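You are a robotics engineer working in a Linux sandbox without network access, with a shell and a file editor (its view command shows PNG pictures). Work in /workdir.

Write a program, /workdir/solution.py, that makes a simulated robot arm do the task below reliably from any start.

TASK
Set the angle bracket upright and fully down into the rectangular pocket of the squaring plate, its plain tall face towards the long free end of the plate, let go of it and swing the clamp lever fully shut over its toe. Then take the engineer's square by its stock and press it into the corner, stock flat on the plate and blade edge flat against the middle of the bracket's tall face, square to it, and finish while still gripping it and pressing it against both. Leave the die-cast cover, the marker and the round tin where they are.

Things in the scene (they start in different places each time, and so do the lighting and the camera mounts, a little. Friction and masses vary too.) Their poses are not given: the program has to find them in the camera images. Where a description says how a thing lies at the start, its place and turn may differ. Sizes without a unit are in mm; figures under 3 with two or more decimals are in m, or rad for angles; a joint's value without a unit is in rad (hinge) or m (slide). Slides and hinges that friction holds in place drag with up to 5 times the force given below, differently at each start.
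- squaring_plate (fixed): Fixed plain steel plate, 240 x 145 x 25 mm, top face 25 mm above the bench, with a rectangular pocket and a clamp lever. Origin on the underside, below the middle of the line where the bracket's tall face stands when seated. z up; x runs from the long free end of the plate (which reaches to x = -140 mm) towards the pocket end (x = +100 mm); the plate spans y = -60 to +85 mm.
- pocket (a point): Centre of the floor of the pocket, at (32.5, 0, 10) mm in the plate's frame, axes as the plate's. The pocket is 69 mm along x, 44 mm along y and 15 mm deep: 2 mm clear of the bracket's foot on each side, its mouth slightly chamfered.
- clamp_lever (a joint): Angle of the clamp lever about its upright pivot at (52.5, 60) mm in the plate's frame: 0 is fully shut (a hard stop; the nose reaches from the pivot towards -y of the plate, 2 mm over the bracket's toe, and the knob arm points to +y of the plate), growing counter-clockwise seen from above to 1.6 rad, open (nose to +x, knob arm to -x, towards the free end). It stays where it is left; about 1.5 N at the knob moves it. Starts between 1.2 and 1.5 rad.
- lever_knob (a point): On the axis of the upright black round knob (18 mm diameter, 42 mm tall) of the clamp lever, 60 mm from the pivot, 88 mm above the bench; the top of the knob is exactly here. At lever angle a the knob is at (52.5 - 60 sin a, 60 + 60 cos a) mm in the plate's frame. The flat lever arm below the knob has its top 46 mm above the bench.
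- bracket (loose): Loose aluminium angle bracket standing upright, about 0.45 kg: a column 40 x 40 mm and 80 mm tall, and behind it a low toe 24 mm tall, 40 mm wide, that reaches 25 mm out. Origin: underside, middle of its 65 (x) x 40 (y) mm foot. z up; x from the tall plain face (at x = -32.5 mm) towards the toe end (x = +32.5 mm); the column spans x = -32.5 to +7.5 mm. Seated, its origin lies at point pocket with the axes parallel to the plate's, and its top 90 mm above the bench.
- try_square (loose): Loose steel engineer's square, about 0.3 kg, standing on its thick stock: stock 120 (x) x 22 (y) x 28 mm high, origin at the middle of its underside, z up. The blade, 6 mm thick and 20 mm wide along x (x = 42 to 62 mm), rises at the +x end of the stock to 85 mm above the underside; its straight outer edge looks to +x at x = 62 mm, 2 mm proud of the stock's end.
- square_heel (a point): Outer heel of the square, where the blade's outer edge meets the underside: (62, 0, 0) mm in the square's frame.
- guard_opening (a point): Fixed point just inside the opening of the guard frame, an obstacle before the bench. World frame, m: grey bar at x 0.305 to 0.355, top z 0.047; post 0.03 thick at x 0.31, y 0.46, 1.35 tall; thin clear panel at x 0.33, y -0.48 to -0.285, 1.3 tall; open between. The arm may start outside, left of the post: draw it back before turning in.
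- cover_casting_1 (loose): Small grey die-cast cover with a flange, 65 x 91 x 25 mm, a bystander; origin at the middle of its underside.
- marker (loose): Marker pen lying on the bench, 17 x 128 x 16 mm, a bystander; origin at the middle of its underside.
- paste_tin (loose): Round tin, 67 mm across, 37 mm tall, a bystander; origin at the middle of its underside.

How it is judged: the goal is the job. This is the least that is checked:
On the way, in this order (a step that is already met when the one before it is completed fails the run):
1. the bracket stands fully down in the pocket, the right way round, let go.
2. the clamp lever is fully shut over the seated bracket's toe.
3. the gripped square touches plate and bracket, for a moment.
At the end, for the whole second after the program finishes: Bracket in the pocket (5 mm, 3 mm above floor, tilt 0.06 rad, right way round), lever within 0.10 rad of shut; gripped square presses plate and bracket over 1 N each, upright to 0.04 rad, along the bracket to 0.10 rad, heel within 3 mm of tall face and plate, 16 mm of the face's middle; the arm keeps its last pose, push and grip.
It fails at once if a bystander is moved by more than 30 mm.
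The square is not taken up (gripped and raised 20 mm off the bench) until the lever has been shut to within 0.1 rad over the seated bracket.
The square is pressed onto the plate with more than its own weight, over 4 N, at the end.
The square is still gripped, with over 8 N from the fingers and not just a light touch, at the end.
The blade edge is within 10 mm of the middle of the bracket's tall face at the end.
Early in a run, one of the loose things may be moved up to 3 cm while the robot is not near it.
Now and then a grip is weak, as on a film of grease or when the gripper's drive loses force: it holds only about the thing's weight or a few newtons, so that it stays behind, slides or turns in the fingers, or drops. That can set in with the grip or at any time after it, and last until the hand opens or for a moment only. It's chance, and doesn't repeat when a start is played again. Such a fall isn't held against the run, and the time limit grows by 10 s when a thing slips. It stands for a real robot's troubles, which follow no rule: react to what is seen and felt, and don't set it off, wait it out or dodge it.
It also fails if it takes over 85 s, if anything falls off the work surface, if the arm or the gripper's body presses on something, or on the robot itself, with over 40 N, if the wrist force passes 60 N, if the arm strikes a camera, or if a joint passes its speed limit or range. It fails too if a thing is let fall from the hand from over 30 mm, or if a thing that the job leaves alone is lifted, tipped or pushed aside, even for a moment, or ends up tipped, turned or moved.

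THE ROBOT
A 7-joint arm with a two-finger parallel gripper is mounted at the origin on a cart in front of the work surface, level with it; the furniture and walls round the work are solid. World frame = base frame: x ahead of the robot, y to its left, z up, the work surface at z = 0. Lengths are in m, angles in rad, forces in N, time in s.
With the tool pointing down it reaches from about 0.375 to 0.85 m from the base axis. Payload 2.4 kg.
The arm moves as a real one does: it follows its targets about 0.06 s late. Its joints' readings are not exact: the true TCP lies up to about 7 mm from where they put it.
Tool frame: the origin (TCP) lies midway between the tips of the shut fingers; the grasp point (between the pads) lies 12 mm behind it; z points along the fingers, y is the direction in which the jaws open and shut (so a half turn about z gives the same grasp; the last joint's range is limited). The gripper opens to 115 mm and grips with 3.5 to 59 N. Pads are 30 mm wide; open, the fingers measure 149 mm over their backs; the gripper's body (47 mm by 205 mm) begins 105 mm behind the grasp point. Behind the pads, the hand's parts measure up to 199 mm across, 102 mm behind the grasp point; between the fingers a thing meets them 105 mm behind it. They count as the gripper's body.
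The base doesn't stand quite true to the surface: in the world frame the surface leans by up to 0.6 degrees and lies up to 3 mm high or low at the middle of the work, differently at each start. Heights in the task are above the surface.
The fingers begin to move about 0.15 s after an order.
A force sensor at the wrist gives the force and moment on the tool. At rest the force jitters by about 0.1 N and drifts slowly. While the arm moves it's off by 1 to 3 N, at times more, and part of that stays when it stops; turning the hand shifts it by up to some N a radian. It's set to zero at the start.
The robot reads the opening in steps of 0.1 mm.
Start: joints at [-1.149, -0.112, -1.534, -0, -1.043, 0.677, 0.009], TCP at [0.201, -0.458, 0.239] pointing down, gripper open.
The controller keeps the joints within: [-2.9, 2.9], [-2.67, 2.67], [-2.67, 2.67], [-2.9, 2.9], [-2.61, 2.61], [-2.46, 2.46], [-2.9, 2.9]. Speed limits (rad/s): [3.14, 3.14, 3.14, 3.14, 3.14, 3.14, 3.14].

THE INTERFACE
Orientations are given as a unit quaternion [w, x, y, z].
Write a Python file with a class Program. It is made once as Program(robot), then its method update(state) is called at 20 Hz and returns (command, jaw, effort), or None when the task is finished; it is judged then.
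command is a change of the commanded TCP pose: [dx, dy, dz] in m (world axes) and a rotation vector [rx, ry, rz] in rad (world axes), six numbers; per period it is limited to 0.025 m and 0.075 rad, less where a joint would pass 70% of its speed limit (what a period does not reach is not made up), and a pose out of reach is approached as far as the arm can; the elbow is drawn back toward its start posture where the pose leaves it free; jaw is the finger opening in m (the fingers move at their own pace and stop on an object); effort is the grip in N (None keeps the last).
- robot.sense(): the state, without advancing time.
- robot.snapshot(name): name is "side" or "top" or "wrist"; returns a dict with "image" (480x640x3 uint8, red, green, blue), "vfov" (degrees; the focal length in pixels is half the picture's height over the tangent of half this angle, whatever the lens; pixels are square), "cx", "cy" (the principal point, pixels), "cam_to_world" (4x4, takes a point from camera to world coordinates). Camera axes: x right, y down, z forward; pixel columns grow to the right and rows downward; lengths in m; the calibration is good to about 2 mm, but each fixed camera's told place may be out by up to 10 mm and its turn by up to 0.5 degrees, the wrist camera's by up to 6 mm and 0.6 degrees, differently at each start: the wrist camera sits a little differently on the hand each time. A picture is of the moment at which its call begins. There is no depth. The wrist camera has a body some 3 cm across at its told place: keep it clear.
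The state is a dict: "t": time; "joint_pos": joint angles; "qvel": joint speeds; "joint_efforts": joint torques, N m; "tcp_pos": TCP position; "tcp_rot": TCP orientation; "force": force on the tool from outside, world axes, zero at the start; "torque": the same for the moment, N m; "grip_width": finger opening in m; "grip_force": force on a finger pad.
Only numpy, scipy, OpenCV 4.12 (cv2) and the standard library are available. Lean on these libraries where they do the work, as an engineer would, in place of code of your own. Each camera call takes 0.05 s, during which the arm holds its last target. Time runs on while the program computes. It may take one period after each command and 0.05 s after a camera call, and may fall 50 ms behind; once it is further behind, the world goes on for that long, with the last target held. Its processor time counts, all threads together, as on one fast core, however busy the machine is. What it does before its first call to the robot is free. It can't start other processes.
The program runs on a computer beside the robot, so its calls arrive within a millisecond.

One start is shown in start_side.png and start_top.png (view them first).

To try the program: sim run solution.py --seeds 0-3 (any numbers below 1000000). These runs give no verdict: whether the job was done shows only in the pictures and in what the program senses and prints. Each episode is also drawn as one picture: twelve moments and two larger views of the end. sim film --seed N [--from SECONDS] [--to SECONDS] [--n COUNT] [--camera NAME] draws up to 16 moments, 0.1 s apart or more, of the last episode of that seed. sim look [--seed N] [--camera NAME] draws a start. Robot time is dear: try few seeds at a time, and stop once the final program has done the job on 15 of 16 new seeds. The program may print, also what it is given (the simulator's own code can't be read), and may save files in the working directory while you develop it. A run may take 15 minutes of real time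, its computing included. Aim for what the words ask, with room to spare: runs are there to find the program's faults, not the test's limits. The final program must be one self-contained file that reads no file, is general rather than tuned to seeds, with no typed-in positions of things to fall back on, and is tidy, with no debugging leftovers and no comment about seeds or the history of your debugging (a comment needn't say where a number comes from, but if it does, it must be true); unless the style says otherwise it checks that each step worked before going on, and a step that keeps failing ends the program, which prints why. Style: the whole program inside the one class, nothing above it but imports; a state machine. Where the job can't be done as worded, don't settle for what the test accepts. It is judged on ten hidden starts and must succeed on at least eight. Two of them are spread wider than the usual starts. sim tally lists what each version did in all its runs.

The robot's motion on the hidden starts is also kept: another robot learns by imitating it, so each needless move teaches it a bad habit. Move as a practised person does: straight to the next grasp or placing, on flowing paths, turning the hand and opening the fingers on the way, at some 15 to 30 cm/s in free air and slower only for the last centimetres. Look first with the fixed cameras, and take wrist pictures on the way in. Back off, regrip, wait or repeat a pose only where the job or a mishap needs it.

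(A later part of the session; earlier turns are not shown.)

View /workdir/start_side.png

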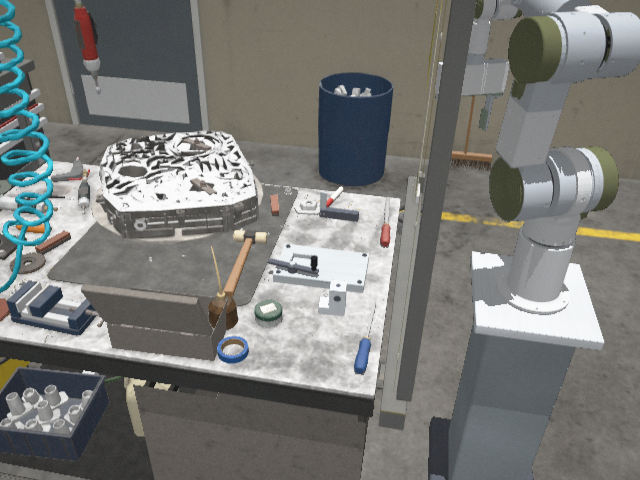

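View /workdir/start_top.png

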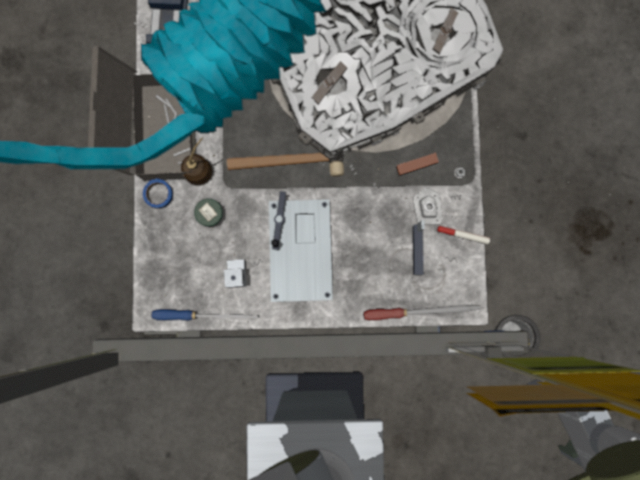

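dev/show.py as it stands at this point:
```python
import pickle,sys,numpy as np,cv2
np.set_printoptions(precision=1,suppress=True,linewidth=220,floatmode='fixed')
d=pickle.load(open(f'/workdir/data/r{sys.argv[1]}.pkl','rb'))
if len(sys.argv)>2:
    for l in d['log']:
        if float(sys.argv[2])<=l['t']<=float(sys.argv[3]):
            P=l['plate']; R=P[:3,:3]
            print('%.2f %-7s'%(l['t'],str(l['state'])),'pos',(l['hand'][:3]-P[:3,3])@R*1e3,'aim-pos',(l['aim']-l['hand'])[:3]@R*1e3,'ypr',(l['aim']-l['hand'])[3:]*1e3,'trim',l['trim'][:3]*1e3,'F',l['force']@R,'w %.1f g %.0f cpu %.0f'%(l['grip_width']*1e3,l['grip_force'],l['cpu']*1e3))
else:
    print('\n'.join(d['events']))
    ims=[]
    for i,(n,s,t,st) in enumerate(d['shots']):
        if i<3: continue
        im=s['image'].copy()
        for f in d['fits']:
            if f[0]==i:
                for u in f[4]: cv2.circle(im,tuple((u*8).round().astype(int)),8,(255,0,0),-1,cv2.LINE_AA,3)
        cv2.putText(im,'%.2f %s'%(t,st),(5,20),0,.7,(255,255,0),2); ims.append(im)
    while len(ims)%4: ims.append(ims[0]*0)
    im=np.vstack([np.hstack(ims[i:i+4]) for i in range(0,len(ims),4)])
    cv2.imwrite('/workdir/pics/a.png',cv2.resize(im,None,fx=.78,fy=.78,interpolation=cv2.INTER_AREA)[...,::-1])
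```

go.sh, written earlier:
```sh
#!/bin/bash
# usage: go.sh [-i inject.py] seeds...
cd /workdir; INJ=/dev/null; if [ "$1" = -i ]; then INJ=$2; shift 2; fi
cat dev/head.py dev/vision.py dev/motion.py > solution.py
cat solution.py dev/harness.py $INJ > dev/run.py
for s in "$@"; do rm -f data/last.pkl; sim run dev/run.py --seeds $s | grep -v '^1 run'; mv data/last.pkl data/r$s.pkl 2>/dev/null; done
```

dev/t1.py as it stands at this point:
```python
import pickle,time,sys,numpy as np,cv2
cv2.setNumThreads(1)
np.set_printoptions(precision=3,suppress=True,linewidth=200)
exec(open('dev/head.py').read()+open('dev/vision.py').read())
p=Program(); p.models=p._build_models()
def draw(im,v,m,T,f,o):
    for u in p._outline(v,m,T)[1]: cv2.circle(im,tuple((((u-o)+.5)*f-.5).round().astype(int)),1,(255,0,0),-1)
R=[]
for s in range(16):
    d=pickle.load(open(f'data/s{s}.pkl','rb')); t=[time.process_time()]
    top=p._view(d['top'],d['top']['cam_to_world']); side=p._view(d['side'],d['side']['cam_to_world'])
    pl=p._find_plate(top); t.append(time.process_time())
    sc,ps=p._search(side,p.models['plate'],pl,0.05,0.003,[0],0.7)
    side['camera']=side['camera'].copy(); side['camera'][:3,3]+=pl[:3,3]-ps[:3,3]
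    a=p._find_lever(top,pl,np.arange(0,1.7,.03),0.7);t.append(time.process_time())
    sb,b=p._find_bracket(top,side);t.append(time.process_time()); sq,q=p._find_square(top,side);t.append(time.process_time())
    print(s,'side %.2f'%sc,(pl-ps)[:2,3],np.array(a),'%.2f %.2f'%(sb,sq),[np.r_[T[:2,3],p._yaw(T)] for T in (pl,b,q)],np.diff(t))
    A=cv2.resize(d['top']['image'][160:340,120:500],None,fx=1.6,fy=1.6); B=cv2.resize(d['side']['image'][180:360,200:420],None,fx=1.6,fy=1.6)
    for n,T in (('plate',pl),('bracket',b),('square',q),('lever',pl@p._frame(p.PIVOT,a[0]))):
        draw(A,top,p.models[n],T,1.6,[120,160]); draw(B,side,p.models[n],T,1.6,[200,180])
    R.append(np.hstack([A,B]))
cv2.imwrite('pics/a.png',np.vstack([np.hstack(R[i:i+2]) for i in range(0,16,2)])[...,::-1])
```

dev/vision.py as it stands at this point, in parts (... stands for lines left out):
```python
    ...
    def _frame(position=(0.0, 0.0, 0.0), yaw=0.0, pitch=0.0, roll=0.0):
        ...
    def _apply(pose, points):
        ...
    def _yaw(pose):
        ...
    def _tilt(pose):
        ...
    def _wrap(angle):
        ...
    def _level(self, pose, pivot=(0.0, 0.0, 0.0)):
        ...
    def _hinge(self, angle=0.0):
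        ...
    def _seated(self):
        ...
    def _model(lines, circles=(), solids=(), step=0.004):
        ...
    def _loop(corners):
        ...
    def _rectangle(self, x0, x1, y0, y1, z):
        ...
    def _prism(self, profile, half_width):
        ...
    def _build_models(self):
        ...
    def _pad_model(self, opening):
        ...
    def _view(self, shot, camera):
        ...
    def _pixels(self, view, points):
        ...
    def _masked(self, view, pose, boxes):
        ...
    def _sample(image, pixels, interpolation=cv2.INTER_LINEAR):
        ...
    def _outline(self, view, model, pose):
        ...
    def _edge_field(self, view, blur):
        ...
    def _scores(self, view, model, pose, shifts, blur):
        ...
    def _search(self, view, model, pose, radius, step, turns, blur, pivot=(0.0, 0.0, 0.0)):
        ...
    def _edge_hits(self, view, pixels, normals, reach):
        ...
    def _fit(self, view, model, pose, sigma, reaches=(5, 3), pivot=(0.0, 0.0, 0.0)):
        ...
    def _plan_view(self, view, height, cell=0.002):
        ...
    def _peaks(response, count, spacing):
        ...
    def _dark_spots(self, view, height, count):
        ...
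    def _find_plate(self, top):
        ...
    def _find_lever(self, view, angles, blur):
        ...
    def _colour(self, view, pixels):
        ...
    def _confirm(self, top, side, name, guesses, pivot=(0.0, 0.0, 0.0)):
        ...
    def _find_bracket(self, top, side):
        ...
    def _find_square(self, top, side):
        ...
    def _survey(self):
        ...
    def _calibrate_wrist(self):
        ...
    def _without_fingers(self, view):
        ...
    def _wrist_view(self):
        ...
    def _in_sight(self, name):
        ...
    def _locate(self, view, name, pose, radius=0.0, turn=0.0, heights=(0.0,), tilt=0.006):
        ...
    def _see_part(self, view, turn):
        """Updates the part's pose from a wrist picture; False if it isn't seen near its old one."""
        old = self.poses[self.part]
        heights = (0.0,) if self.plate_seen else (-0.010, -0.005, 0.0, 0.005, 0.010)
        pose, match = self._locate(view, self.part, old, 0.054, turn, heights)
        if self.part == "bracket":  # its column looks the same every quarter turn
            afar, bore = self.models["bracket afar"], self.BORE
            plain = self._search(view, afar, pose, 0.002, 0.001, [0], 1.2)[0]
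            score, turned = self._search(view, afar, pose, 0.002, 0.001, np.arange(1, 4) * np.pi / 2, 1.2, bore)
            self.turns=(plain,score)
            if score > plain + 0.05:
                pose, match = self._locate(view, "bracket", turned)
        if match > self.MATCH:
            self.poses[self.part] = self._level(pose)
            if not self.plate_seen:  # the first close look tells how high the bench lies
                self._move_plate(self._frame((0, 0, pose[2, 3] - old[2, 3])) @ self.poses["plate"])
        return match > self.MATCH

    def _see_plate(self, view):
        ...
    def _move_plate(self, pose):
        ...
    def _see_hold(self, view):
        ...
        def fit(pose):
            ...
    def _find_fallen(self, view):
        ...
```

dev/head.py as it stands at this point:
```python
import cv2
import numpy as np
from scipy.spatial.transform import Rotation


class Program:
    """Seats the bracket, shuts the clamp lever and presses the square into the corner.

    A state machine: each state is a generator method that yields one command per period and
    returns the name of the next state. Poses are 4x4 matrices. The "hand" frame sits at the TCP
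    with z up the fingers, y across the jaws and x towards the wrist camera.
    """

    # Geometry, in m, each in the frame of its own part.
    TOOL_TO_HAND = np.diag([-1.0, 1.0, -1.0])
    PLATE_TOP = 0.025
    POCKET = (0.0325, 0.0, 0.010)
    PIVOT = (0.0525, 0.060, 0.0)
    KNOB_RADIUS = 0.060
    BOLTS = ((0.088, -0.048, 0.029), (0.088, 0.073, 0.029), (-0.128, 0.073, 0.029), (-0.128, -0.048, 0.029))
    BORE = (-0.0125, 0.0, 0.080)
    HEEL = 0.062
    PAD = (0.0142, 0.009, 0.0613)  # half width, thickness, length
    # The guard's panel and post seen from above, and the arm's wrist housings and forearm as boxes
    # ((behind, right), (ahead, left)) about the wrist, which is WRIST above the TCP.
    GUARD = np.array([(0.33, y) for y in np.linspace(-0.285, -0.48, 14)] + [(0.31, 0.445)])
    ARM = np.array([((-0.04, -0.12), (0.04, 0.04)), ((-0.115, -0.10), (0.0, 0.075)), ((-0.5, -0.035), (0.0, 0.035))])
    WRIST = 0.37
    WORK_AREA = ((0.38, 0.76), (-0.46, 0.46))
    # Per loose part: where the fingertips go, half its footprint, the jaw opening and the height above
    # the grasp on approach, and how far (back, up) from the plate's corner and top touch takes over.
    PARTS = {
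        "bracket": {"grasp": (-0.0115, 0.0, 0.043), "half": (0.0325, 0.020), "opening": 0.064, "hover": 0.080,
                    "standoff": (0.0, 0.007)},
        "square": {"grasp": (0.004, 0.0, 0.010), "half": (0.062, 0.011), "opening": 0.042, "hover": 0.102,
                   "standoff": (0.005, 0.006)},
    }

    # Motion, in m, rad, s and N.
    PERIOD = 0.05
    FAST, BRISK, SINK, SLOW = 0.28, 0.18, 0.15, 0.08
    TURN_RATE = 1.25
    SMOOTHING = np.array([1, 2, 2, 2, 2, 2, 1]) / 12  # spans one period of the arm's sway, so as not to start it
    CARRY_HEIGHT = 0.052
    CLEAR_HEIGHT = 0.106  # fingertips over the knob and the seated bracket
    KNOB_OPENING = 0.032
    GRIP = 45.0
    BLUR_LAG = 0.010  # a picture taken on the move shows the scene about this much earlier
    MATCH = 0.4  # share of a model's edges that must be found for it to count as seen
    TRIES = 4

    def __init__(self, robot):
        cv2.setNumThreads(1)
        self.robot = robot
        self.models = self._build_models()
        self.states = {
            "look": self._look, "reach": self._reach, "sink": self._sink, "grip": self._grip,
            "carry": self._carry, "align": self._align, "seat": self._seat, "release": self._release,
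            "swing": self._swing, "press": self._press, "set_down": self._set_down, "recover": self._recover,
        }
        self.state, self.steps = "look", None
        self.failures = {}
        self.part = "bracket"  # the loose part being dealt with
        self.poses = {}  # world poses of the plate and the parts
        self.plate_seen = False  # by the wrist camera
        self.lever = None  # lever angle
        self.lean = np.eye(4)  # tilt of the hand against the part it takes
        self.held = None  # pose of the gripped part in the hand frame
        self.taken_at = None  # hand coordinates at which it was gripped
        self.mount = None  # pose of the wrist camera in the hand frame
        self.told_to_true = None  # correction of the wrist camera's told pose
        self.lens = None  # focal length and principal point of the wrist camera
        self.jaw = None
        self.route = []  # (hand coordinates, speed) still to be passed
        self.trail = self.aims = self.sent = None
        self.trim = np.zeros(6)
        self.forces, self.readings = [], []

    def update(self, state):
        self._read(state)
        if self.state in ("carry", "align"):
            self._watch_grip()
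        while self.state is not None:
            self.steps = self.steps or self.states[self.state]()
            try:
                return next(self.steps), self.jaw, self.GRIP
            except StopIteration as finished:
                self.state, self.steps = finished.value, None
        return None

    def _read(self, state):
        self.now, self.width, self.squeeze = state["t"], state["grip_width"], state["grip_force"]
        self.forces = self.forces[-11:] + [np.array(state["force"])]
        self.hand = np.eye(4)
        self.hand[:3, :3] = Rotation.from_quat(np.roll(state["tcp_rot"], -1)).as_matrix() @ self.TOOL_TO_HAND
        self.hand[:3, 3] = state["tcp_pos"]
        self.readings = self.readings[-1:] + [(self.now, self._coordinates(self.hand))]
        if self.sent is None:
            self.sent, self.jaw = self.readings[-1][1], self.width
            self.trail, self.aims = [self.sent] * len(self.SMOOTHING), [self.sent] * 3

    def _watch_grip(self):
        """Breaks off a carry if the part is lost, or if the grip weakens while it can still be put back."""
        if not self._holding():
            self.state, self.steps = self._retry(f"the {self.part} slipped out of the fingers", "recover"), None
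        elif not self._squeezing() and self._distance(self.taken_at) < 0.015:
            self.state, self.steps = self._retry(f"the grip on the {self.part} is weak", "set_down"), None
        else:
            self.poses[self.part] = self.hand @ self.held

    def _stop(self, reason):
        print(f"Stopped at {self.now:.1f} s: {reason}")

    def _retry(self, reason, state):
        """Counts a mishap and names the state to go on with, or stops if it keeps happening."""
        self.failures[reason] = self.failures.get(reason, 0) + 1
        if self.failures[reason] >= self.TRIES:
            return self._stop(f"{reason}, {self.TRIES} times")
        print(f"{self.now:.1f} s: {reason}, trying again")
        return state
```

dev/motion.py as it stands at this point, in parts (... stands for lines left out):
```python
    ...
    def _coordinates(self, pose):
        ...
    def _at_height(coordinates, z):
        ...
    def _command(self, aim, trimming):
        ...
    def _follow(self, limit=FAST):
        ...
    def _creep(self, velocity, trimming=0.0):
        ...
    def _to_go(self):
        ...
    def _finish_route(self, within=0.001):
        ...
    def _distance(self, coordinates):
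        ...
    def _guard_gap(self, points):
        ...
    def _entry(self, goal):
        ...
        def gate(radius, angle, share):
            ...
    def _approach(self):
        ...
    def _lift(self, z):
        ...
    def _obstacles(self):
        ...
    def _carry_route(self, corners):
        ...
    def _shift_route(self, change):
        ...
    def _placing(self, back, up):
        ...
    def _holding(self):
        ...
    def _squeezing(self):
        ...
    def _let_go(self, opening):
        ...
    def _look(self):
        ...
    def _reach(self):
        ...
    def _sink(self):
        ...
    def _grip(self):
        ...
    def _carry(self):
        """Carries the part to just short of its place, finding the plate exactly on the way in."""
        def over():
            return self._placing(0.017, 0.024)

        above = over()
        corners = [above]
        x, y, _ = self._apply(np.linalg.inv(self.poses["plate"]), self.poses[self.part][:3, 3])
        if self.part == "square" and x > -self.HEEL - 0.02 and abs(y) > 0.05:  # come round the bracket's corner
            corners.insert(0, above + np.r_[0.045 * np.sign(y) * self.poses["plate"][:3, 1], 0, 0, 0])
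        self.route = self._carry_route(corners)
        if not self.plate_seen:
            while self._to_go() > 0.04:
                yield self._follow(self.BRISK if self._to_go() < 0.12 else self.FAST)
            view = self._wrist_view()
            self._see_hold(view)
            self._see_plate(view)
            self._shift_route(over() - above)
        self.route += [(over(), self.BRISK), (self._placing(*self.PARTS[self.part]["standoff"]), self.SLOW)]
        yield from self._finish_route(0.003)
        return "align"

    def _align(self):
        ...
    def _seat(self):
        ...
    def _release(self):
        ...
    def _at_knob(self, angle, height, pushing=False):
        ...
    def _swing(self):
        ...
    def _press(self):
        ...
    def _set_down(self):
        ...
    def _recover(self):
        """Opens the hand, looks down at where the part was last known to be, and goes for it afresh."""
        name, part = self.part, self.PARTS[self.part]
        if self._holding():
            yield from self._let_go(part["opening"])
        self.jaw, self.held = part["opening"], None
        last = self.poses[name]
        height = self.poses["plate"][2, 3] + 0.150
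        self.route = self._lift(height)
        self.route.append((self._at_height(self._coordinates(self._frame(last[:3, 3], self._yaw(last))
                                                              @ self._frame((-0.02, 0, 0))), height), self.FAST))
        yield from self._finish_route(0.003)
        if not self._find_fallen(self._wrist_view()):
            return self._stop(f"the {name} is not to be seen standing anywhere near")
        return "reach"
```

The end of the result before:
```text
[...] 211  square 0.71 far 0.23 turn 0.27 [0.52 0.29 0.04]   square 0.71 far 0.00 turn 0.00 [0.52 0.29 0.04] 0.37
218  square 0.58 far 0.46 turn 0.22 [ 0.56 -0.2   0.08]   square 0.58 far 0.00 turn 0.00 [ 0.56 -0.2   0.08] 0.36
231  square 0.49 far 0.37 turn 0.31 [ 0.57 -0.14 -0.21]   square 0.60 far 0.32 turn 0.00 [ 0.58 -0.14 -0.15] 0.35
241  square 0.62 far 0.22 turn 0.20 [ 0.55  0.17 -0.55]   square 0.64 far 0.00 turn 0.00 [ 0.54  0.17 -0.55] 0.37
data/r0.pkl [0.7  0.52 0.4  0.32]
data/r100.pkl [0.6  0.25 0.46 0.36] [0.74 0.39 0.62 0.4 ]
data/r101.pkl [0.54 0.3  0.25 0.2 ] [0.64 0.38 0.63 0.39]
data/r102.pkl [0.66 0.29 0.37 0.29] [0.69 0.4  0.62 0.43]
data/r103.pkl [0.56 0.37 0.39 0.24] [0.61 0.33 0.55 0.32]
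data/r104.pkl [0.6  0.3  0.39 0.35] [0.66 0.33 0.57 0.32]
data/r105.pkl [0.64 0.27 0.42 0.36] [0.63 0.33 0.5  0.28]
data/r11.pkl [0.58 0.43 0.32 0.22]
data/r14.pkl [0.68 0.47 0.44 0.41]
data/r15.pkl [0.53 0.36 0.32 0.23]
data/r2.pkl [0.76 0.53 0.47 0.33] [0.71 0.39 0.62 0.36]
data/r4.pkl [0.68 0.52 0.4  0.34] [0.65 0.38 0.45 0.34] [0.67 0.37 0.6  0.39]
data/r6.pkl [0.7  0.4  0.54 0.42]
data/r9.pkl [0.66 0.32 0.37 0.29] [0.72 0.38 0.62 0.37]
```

```bash
cd /workdir && python3 - <<'E'
s=open('dev/vision.py').read()
s=s.replace('''        if self.part == "bracket":  # its column''','''        if self.part == "bracket" and self.state == "reach":  # its column''')
s=s.replace("            self.turns=(plain,score)\n","")
open('dev/vision.py','w').write(s)
s=open('dev/head.py').read()
s=s.replace("+ [(0.31, 0.445)])","+ [(0.295, 0.445), (0.325, 0.445)])")
s=s.replace("(0.0, 0.075))","(0.0, 0.085))")
s=s.replace("    WRIST = 0.37\n","    WRIST = 0.37\n    GUARD_GAP = 0.028\n")
open('dev/head.py','w').write(s)
s=open('dev/motion.py').read()
s=s.replace("> 0.028:","> self.GUARD_GAP:")
old=s[s.index("        last = self.poses[name]\n"):s.index("        yield from self._finish_route(0.003)\n        if not self._find_fallen")]
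new='''        self.poses[name] = self._frame(self.poses[name][:3, 3], self._yaw(self.poses[name]))
        above = self._at_height(self._approach()[0], self.poses["plate"][2, 3] + 0.150)
        behind = above - np.r_[0.015 * self.poses[name][:3, 0], 0, 0, 0]  # from here the fingers hide less of it
        self.route = self._lift(above[2])
        self.route.append((behind if self._guard_gap([above, behind]) > self.GUARD_GAP else above, self.FAST))
'''
s=s.replace(old,new)
open('dev/motion.py','w').write(s)
E
awk 'length>120' dev/head.py dev/vision.py dev/motion.py
cat > dev/inj_turn.py <<'E'
_o=Program._survey
def _sv(s):
    r=_o(s); b=np.array(s.BORE); s.poses['bracket']=s.poses['bracket']@s._frame(b,-np.pi/2)@s._frame(-b); return r
Program._survey=_sv
E
dev/go.sh 103 105; dev/go.sh -i dev/inj_turn.py 235;  python3 dev/show.py 235
```

```text
            lines += [((x, inner, z), (x, outer, z)) for x, z in ((half, 0), (half, 0), (half, length), (-half, length))]
seed 103: ran (19.22 s, 0.33 s of it while the program computed)
  peaks (forces smoothed over 0.04 s; joint_speed as a share of its limit): {'wrist_N': 18.41, 'joint_speed': 0.53}
  printed:
    Done at 16.8 s: the square is pressed on the bracket with 14 N and on the plate with 13 N
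    min guard gap 0.051 lean 0.00 max cpu 59 ms
seed 103 drawn, picture: /workdir/pics/film_90_103.png
seed 105: ran (18.07 s, 0.33 s of it while the program computed)
  peaks (forces smoothed over 0.04 s; joint_speed as a share of its limit): {'wrist_N': 17.56, 'joint_speed': 0.44}
  printed:
    Done at 15.6 s: the square is pressed on the bracket with 14 N and on the plate with 12 N
    min guard gap 0.030 lean 0.00 max cpu 82 ms
seed 105 drawn, picture: /workdir/pics/film_91_105.png
seed 235: ran (19.79 s, 0.29 s of it while the program computed)
  peaks (forces smoothed over 0.04 s; joint_speed as a share of its limit): {'wrist_N': 19.18, 'joint_speed': 0.51}
  printed:
    Done at 17.3 s: the square is pressed on the bracket with 14 N and on the plate with 15 N
    min guard gap 0.051 lean 0.00 max cpu 83 ms
seed 235 drawn, picture: /workdir/pics/film_92_235.png
  0.00 lever 1.260 score 0.74
  confirm bracket 0.60
  confirm square 0.64
  confirm square 0.64
  pads m=0.95
0.00 -> reach
  3.49 reach loc bracket m=0.50 w=[548.  241.8  -3.1] ypr=[-1.525e+00 -1.000e-03 -7.000e-03]  hand=[ -28.7   48.9 -138.4] [-0.138  0.    -0.005] moved [ -0.7 -13.7  -3.1]
  3.49 reach loc bracket m=0.76 w=[559.9 256.   -4.4] ypr=[0.048 0.01  0.003]  hand=[ -40.5   63.2 -139.7] [1.435 0.009 0.004] moved [-0.1  0.1 -1.2]
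3.49 -> sink
  5.04 sink loc bracket m=0.76 w=[559.4 255.5  -4.7] ypr=[0.045 0.001 0.002]  hand=[   9.5    1.  -111.8] [0.01  0.001 0.002] moved [-0.5 -0.5 -0.3]
5.49 -> grip
5.89 -> carry
  7.44 carry hold bracket m=0.73 w=[608.6  20.4 100.8] ypr=[-0.202 -0.001  0.001]  hand=[ 12.3   0.1 -40.4] [-0.  0. -0.]
  7.44 carry loc plate m=0.73 w=[568.4 -12.3  -1.9] ypr=[-0.237  0.004 -0.001]  hand=[ -20.6  -40.2 -143. ] [-0.035  0.005 -0.002] moved [-16.7  -2.7   2.8]
  8.04 align hold bracket m=0.73 w=[600.6 -19.3  35.9] ypr=[-0.237 -0.001  0.002]  hand=[ 12.2   0.1 -40.5] [-0.001  0.    -0.   ]
  8.04 align loc plate m=0.67 w=[568.4 -13.3  -1.8] ypr=[-0.239  0.005 -0.001]  hand=[-20.6  -1.8 -78. ] [-0.003  0.006 -0.002] moved [ 0.  -1.   0.1]
8.04 -> seat
9.04 -> release
  9.29 release loc bracket m=0.68 w=[601.3 -21.7   6. ] ypr=[-0.234  0.006  0.001]  hand=[ 11.8  -0.3 -37.8] [0.005 0.01  0.   ] moved [ 1.3 -0.7  0.8]
  9.29 lever 1.250 score 0.30
9.29 -> swing
  11.89 lever 0.000 score 0.64
12.29 -> reach
  13.59 reach loc square m=0.87 w=[ 497.4 -163.5   -4.3] ypr=[0.3   0.002 0.007]  hand=[ -39.   -57.1 -113.5] [0.333 0.009 0.009] moved [-0.1  4.2  0.6]
13.59 -> sink
  14.19 sink loc square m=0.76 w=[ 496.9 -164.5   -3.1] ypr=[0.309 0.005 0.008]  hand=[ -9.3   1.6 -87.3] [0.01  0.015 0.014] moved [-0.5 -1.   1.2]
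14.69 -> grip
15.09 -> carry
  16.49 align hold square m=0.85 w=[499.8   1.3  30.8] ypr=[-0.24  -0.001 -0.002]  hand=[ -4.    0.1 -11.9] [-0.  0.  0.]
16.49 -> press
17.34 -> None
```

```bash
cd /workdir && mk(){ cat > dev/inj_$1.py <<E
def _inj(s,st,c):
    if not hasattr(s,'td') and s.state=='carry' and s.part=='$2' and ($3): s.td=s.now; print('DROP',s.now,s.hand[:3,3])
    if hasattr(s,'td') and s.now-s.td<0.3: return c[0],$4,c[2]
    return c
Program.inject=_inj
E
}
mk b1 bracket "0.03<s._distance(s.taken_at)" 0.05; mk b2 bracket "s._distance(s.taken_at)>0.05 and s._to_go()<0.09" 0.05;  mk s1 square "s._distance(s.taken_at)>0.05 and s._to_go()<0.13" 0.03
dev/go.sh -i dev/inj_b1.py 200; dev/go.sh -i dev/inj_b2.py 201; dev/go.sh -i dev/inj_s1.py 202
```

```text
seed 200: ran (12.75 s, 1.15 s of it while the program computed)
  peaks (forces smoothed over 0.04 s; joint_speed as a share of its limit): {'wrist_N': 8.68, 'joint_speed': 0.3}
  printed:
    5.2 s: the grip on the bracket is weak, trying again
    DROP 8.825 [0.57659052 0.21514476 0.09435744]
    9.1 s: the bracket slipped out of the fingers, trying again
    Stopped at 9.5 s: the bracket is not to be seen standing anywhere near
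    min guard gap 0.051 lean 0.00 max cpu 818 ms
seed 200 drawn, picture: /workdir/pics/film_93_200.png
seed 201: ran (19.64 s, 2.74 s of it while the program computed)
  peaks (forces smoothed over 0.04 s; joint_speed as a share of its limit): {'wrist_N': 9.35, 'joint_speed': 0.45}
  printed:
    DROP 6.525 [0.56631688 0.12655676 0.13981621]
    6.8 s: the bracket slipped out of the fingers, trying again
    9.1 s: the bracket has been moved, trying again
    9.8 s: the bracket has been moved, trying again
    10.4 s: the bracket is not where it was seen, trying again
    13.0 s: the bracket has been moved, trying again
    13.7 s: the bracket is not where it was seen, trying again
    15.5 s: the bracket is not where it was seen, trying again
    Stopped at 17.2 s: the bracket is not where it was seen, 4 times
    min guard gap 0.051 lean 0.00 max cpu 824 ms
seed 201 drawn, picture: /workdir/pics/film_94_201.png
seed 202: ran (23.29 s, 0.44 s of it while the program computed)
  peaks (forces smoothed over 0.04 s; joint_speed as a share of its limit): {'wrist_N': 20.62, 'joint_speed': 0.42}
  printed:
    DROP 13.0917 [0.51582334 0.127761   0.05879892]
    13.3 s: the square slipped out of the fingers, trying again
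    16.1 s: the grip on the square is weak, trying again
    Done at 20.8 s: the square is pressed on the bracket with 14 N and on the plate with 13 N
    min guard gap 0.035 lean 0.00 max cpu 144 ms
seed 202 drawn, picture: /workdir/pics/film_95_202.png
```

```bash
cd /workdir && python3 dev/show.py 200; cp pics/a.png pics/b.png; python3 dev/show.py 201
```

View /workdir/pics/b.png

View /workdir/pics/a.png

```text
  0.00 lever 1.440 score 0.76
  confirm bracket 0.65
  confirm square 0.70
  confirm square 0.70
  pads m=0.94
0.00 -> reach
  3.59 reach loc bracket m=0.56 w=[587.7 255.2  -4.7] ypr=[0.218 0.    0.006]  hand=[  69.5   36.9 -138.3] [ 0.128 -0.001  0.008] moved [ 11.5 -21.3  -4.7]
3.59 -> sink
  4.09 sink loc bracket m=0.78 w=[587.2 255.1  -8.4] ypr=[ 0.224 -0.004 -0.   ]  hand=[  16.2    2.4 -115.8] [ 0.012 -0.005  0.002] moved [-0.5 -0.  -3.6]
4.59 -> grip
4.99 -> carry
5.19 -> set_down
5.34 -> recover
  6.64 recover fallen bracket m=0.82 w=[585.7 253.7  -8.9] ypr=[0.218 0.    0.   ]  hand=[  15.    -2.2 -154.5] [-0.005  0.011 -0.002][0.82 0.73 0.37]
  6.64 reach loc bracket m=0.85 w=[586.1 253.6  -9.7] ypr=[ 0.218 -0.002 -0.002]  hand=[  22.9   -2.  -154.5] [-0.006  0.002 -0.003] moved [ 0.4 -0.  -0.8]
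6.64 -> sink
  7.28 sink loc bracket m=0.78 w=[585.9 253.6  -7. ] ypr=[ 0.22  -0.001 -0.003]  hand=[  13.5   -2.1 -111.3] [-0.001 -0.001 -0.003] moved [-0.2 -0.   2.7]
7.72 -> grip
8.12 -> carry
9.07 -> recover
  9.53 recover fallen bracket m=0.39 w=[582.6 161.   61.1] ypr=[0.056 0.    0.   ]  hand=[ 22.5  10.2 -84.3] [0.019 0.004 0.   ][0.21 0.39 0.3  0.37 0.33 0.32 0.38 0.34 0.33 0.33]
9.53 -> None
  0.00 lever 1.480 score 0.70
  confirm bracket 0.72
  confirm square 0.66
  confirm square 0.69
  pads m=0.94
0.00 -> reach
  3.73 reach loc bracket m=0.75 w=[515.2 343.   -9.8] ypr=[-0.027 -0.003  0.001]  hand=[  14.    65.6 -141.1] [ 0.099 -0.006  0.006] moved [-25.3  -0.3  -9.8]
3.73 -> sink
  4.22 sink loc bracket m=0.82 w=[515.6 342.9  -9.6] ypr=[-0.024 -0.003  0.004]  hand=[   8.2    4.  -116.1] [0.009 0.004 0.004] moved [ 0.5 -0.   0.2]
4.67 -> grip
5.08 -> carry
6.78 -> recover
  7.38 recover fallen bracket m=0.51 w=[ 6.214e+02  9.630e+01 -3.000e-01] ypr=[-0.043  0.234  0.042]  hand=[  57.6   17.7 -142.7] [-0.076  0.237  0.04 ][0.34 0.38 0.4  0.51 0.47 0.34 0.35 0.4  0.39 0.41]
7.38 -> reach
  8.38 reach loc bracket m=0.51 w=[649.2  95.6   7.6] ypr=[-0.042  0.24   0.041]  hand=[  87.2   14.2 -125.6] [-0.063  0.204  0.04 ] moved [27.9 -0.7  7.9]
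8.38 -> sink
  9.03 sink loc bracket m=0.40 w=[622.8  97.2   8.6] ypr=[-0.038  0.238  0.04 ]  hand=[ -11.6    3.3 -111. ] [0.005 0.001 0.002] moved [-26.4   1.7   1. ]
  9.68 sink loc bracket m=0.45 w=[637.6  96.4  14.3] ypr=[-0.045  0.237  0.041]  hand=[  18.1    1.  -111.8] [-0.003  0.01  -0.001] moved [14.8 -0.8  5.7]
  10.32 sink loc bracket m=0.36 w=[632.2  96.6   7.9] ypr=[0.014 0.235 0.048]  hand=[   8.3   -3.4 -120.7] [ 0.052  0.007 -0.006] moved [-5.4  0.1 -6.4]
10.43 -> recover
  11.12 recover fallen bracket m=0.53 w=[671.3  94.2   5.4] ypr=[-0.014  0.     0.   ]  hand=[  54.6   -2.6 -157.3] [ 0.035 -0.025 -0.015][0.53 0.39 0.4  0.49 0.48 0.3  0.27 0.38 0.38 0.39]
  11.12 reach loc bracket m=0.37 w=[636.6 109.8  10.4] ypr=[-0.06   0.001  0.005]  hand=[  22.5   13.  -145. ] [-0.014 -0.011  0.002] moved [-34.7  15.5   5. ]
11.12 -> reach
  12.34 reach loc bracket m=0.41 w=[633.5 111.6  -0.8] ypr=[-0.036  0.001  0.009]  hand=[ -21.7   14.  -124.3] [-0.025 -0.003  0.009] moved [-37.8  17.4  -6.2]
12.34 -> sink
  12.89 sink loc bracket m=0.46 w=[611.7 111.7  -4.4] ypr=[-0.05  -0.    -0.002]  hand=[ -18.5    2.4 -122.2] [-0.013  0.009 -0.004] moved [-21.8   0.1  -3.5]
  13.59 sink loc bracket m=0.34 w=[664.6 111.9  -8.2] ypr=[ 0.026 -0.002 -0.002]  hand=[  61.6    1.8 -115.5] [ 0.074  0.002 -0.002] moved [52.9  0.1 -3.9]
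13.69 -> recover
  14.34 recover fallen bracket m=0.50 w=[626.7 111.3  19.2] ypr=[-0.046  0.     0.   ]  hand=[  30.9   -0.5 -129.8] [ 0.005  0.01  -0.002][0.37 0.34 0.48 0.32 0.4  0.4  0.26 0.36 0.34 0.5 ]
  14.34 reach loc bracket m=0.48 w=[626.1 111.2  19.4] ypr=[-0.045  0.    -0.005]  hand=[  38.4    0.3 -126.6] [ 0.005  0.001 -0.005] moved [-0.6 -0.1  0.2]
14.34 -> sink
  15.43 sink loc bracket m=0.38 w=[629.7 111.3  27.6] ypr=[-0.032 -0.    -0.002]  hand=[  17.2   -1.5 -100.6] [ 0.012 -0.001 -0.001] moved [3.7 0.  8.2]
15.53 -> recover
  16.02 recover fallen bracket m=0.58 w=[626.4 111.3   4.3] ypr=[-0.048  0.     0.   ]  hand=[  14.8    0.8 -145.7] [ 0.     0.013 -0.003][0.5  0.51 0.49 0.58 0.48 0.39 0.35 0.5  0.53 0.51]
  16.02 reach loc bracket m=0.47 w=[631.8 111.1  15.8] ypr=[-0.05   0.001 -0.005]  hand=[  30.2    0.2 -130.5] [-0.004  0.002 -0.005] moved [ 5.4 -0.2 11.5]
16.02 -> sink
  17.09 sink loc bracket m=0.38 w=[635.2 111.7  26. ] ypr=[-0.067  0.001 -0.002]  hand=[ 19.8  -1.5 -99.8] [-0.022 -0.002 -0.001] moved [ 3.4  0.6 10.3]
17.19 -> None
```

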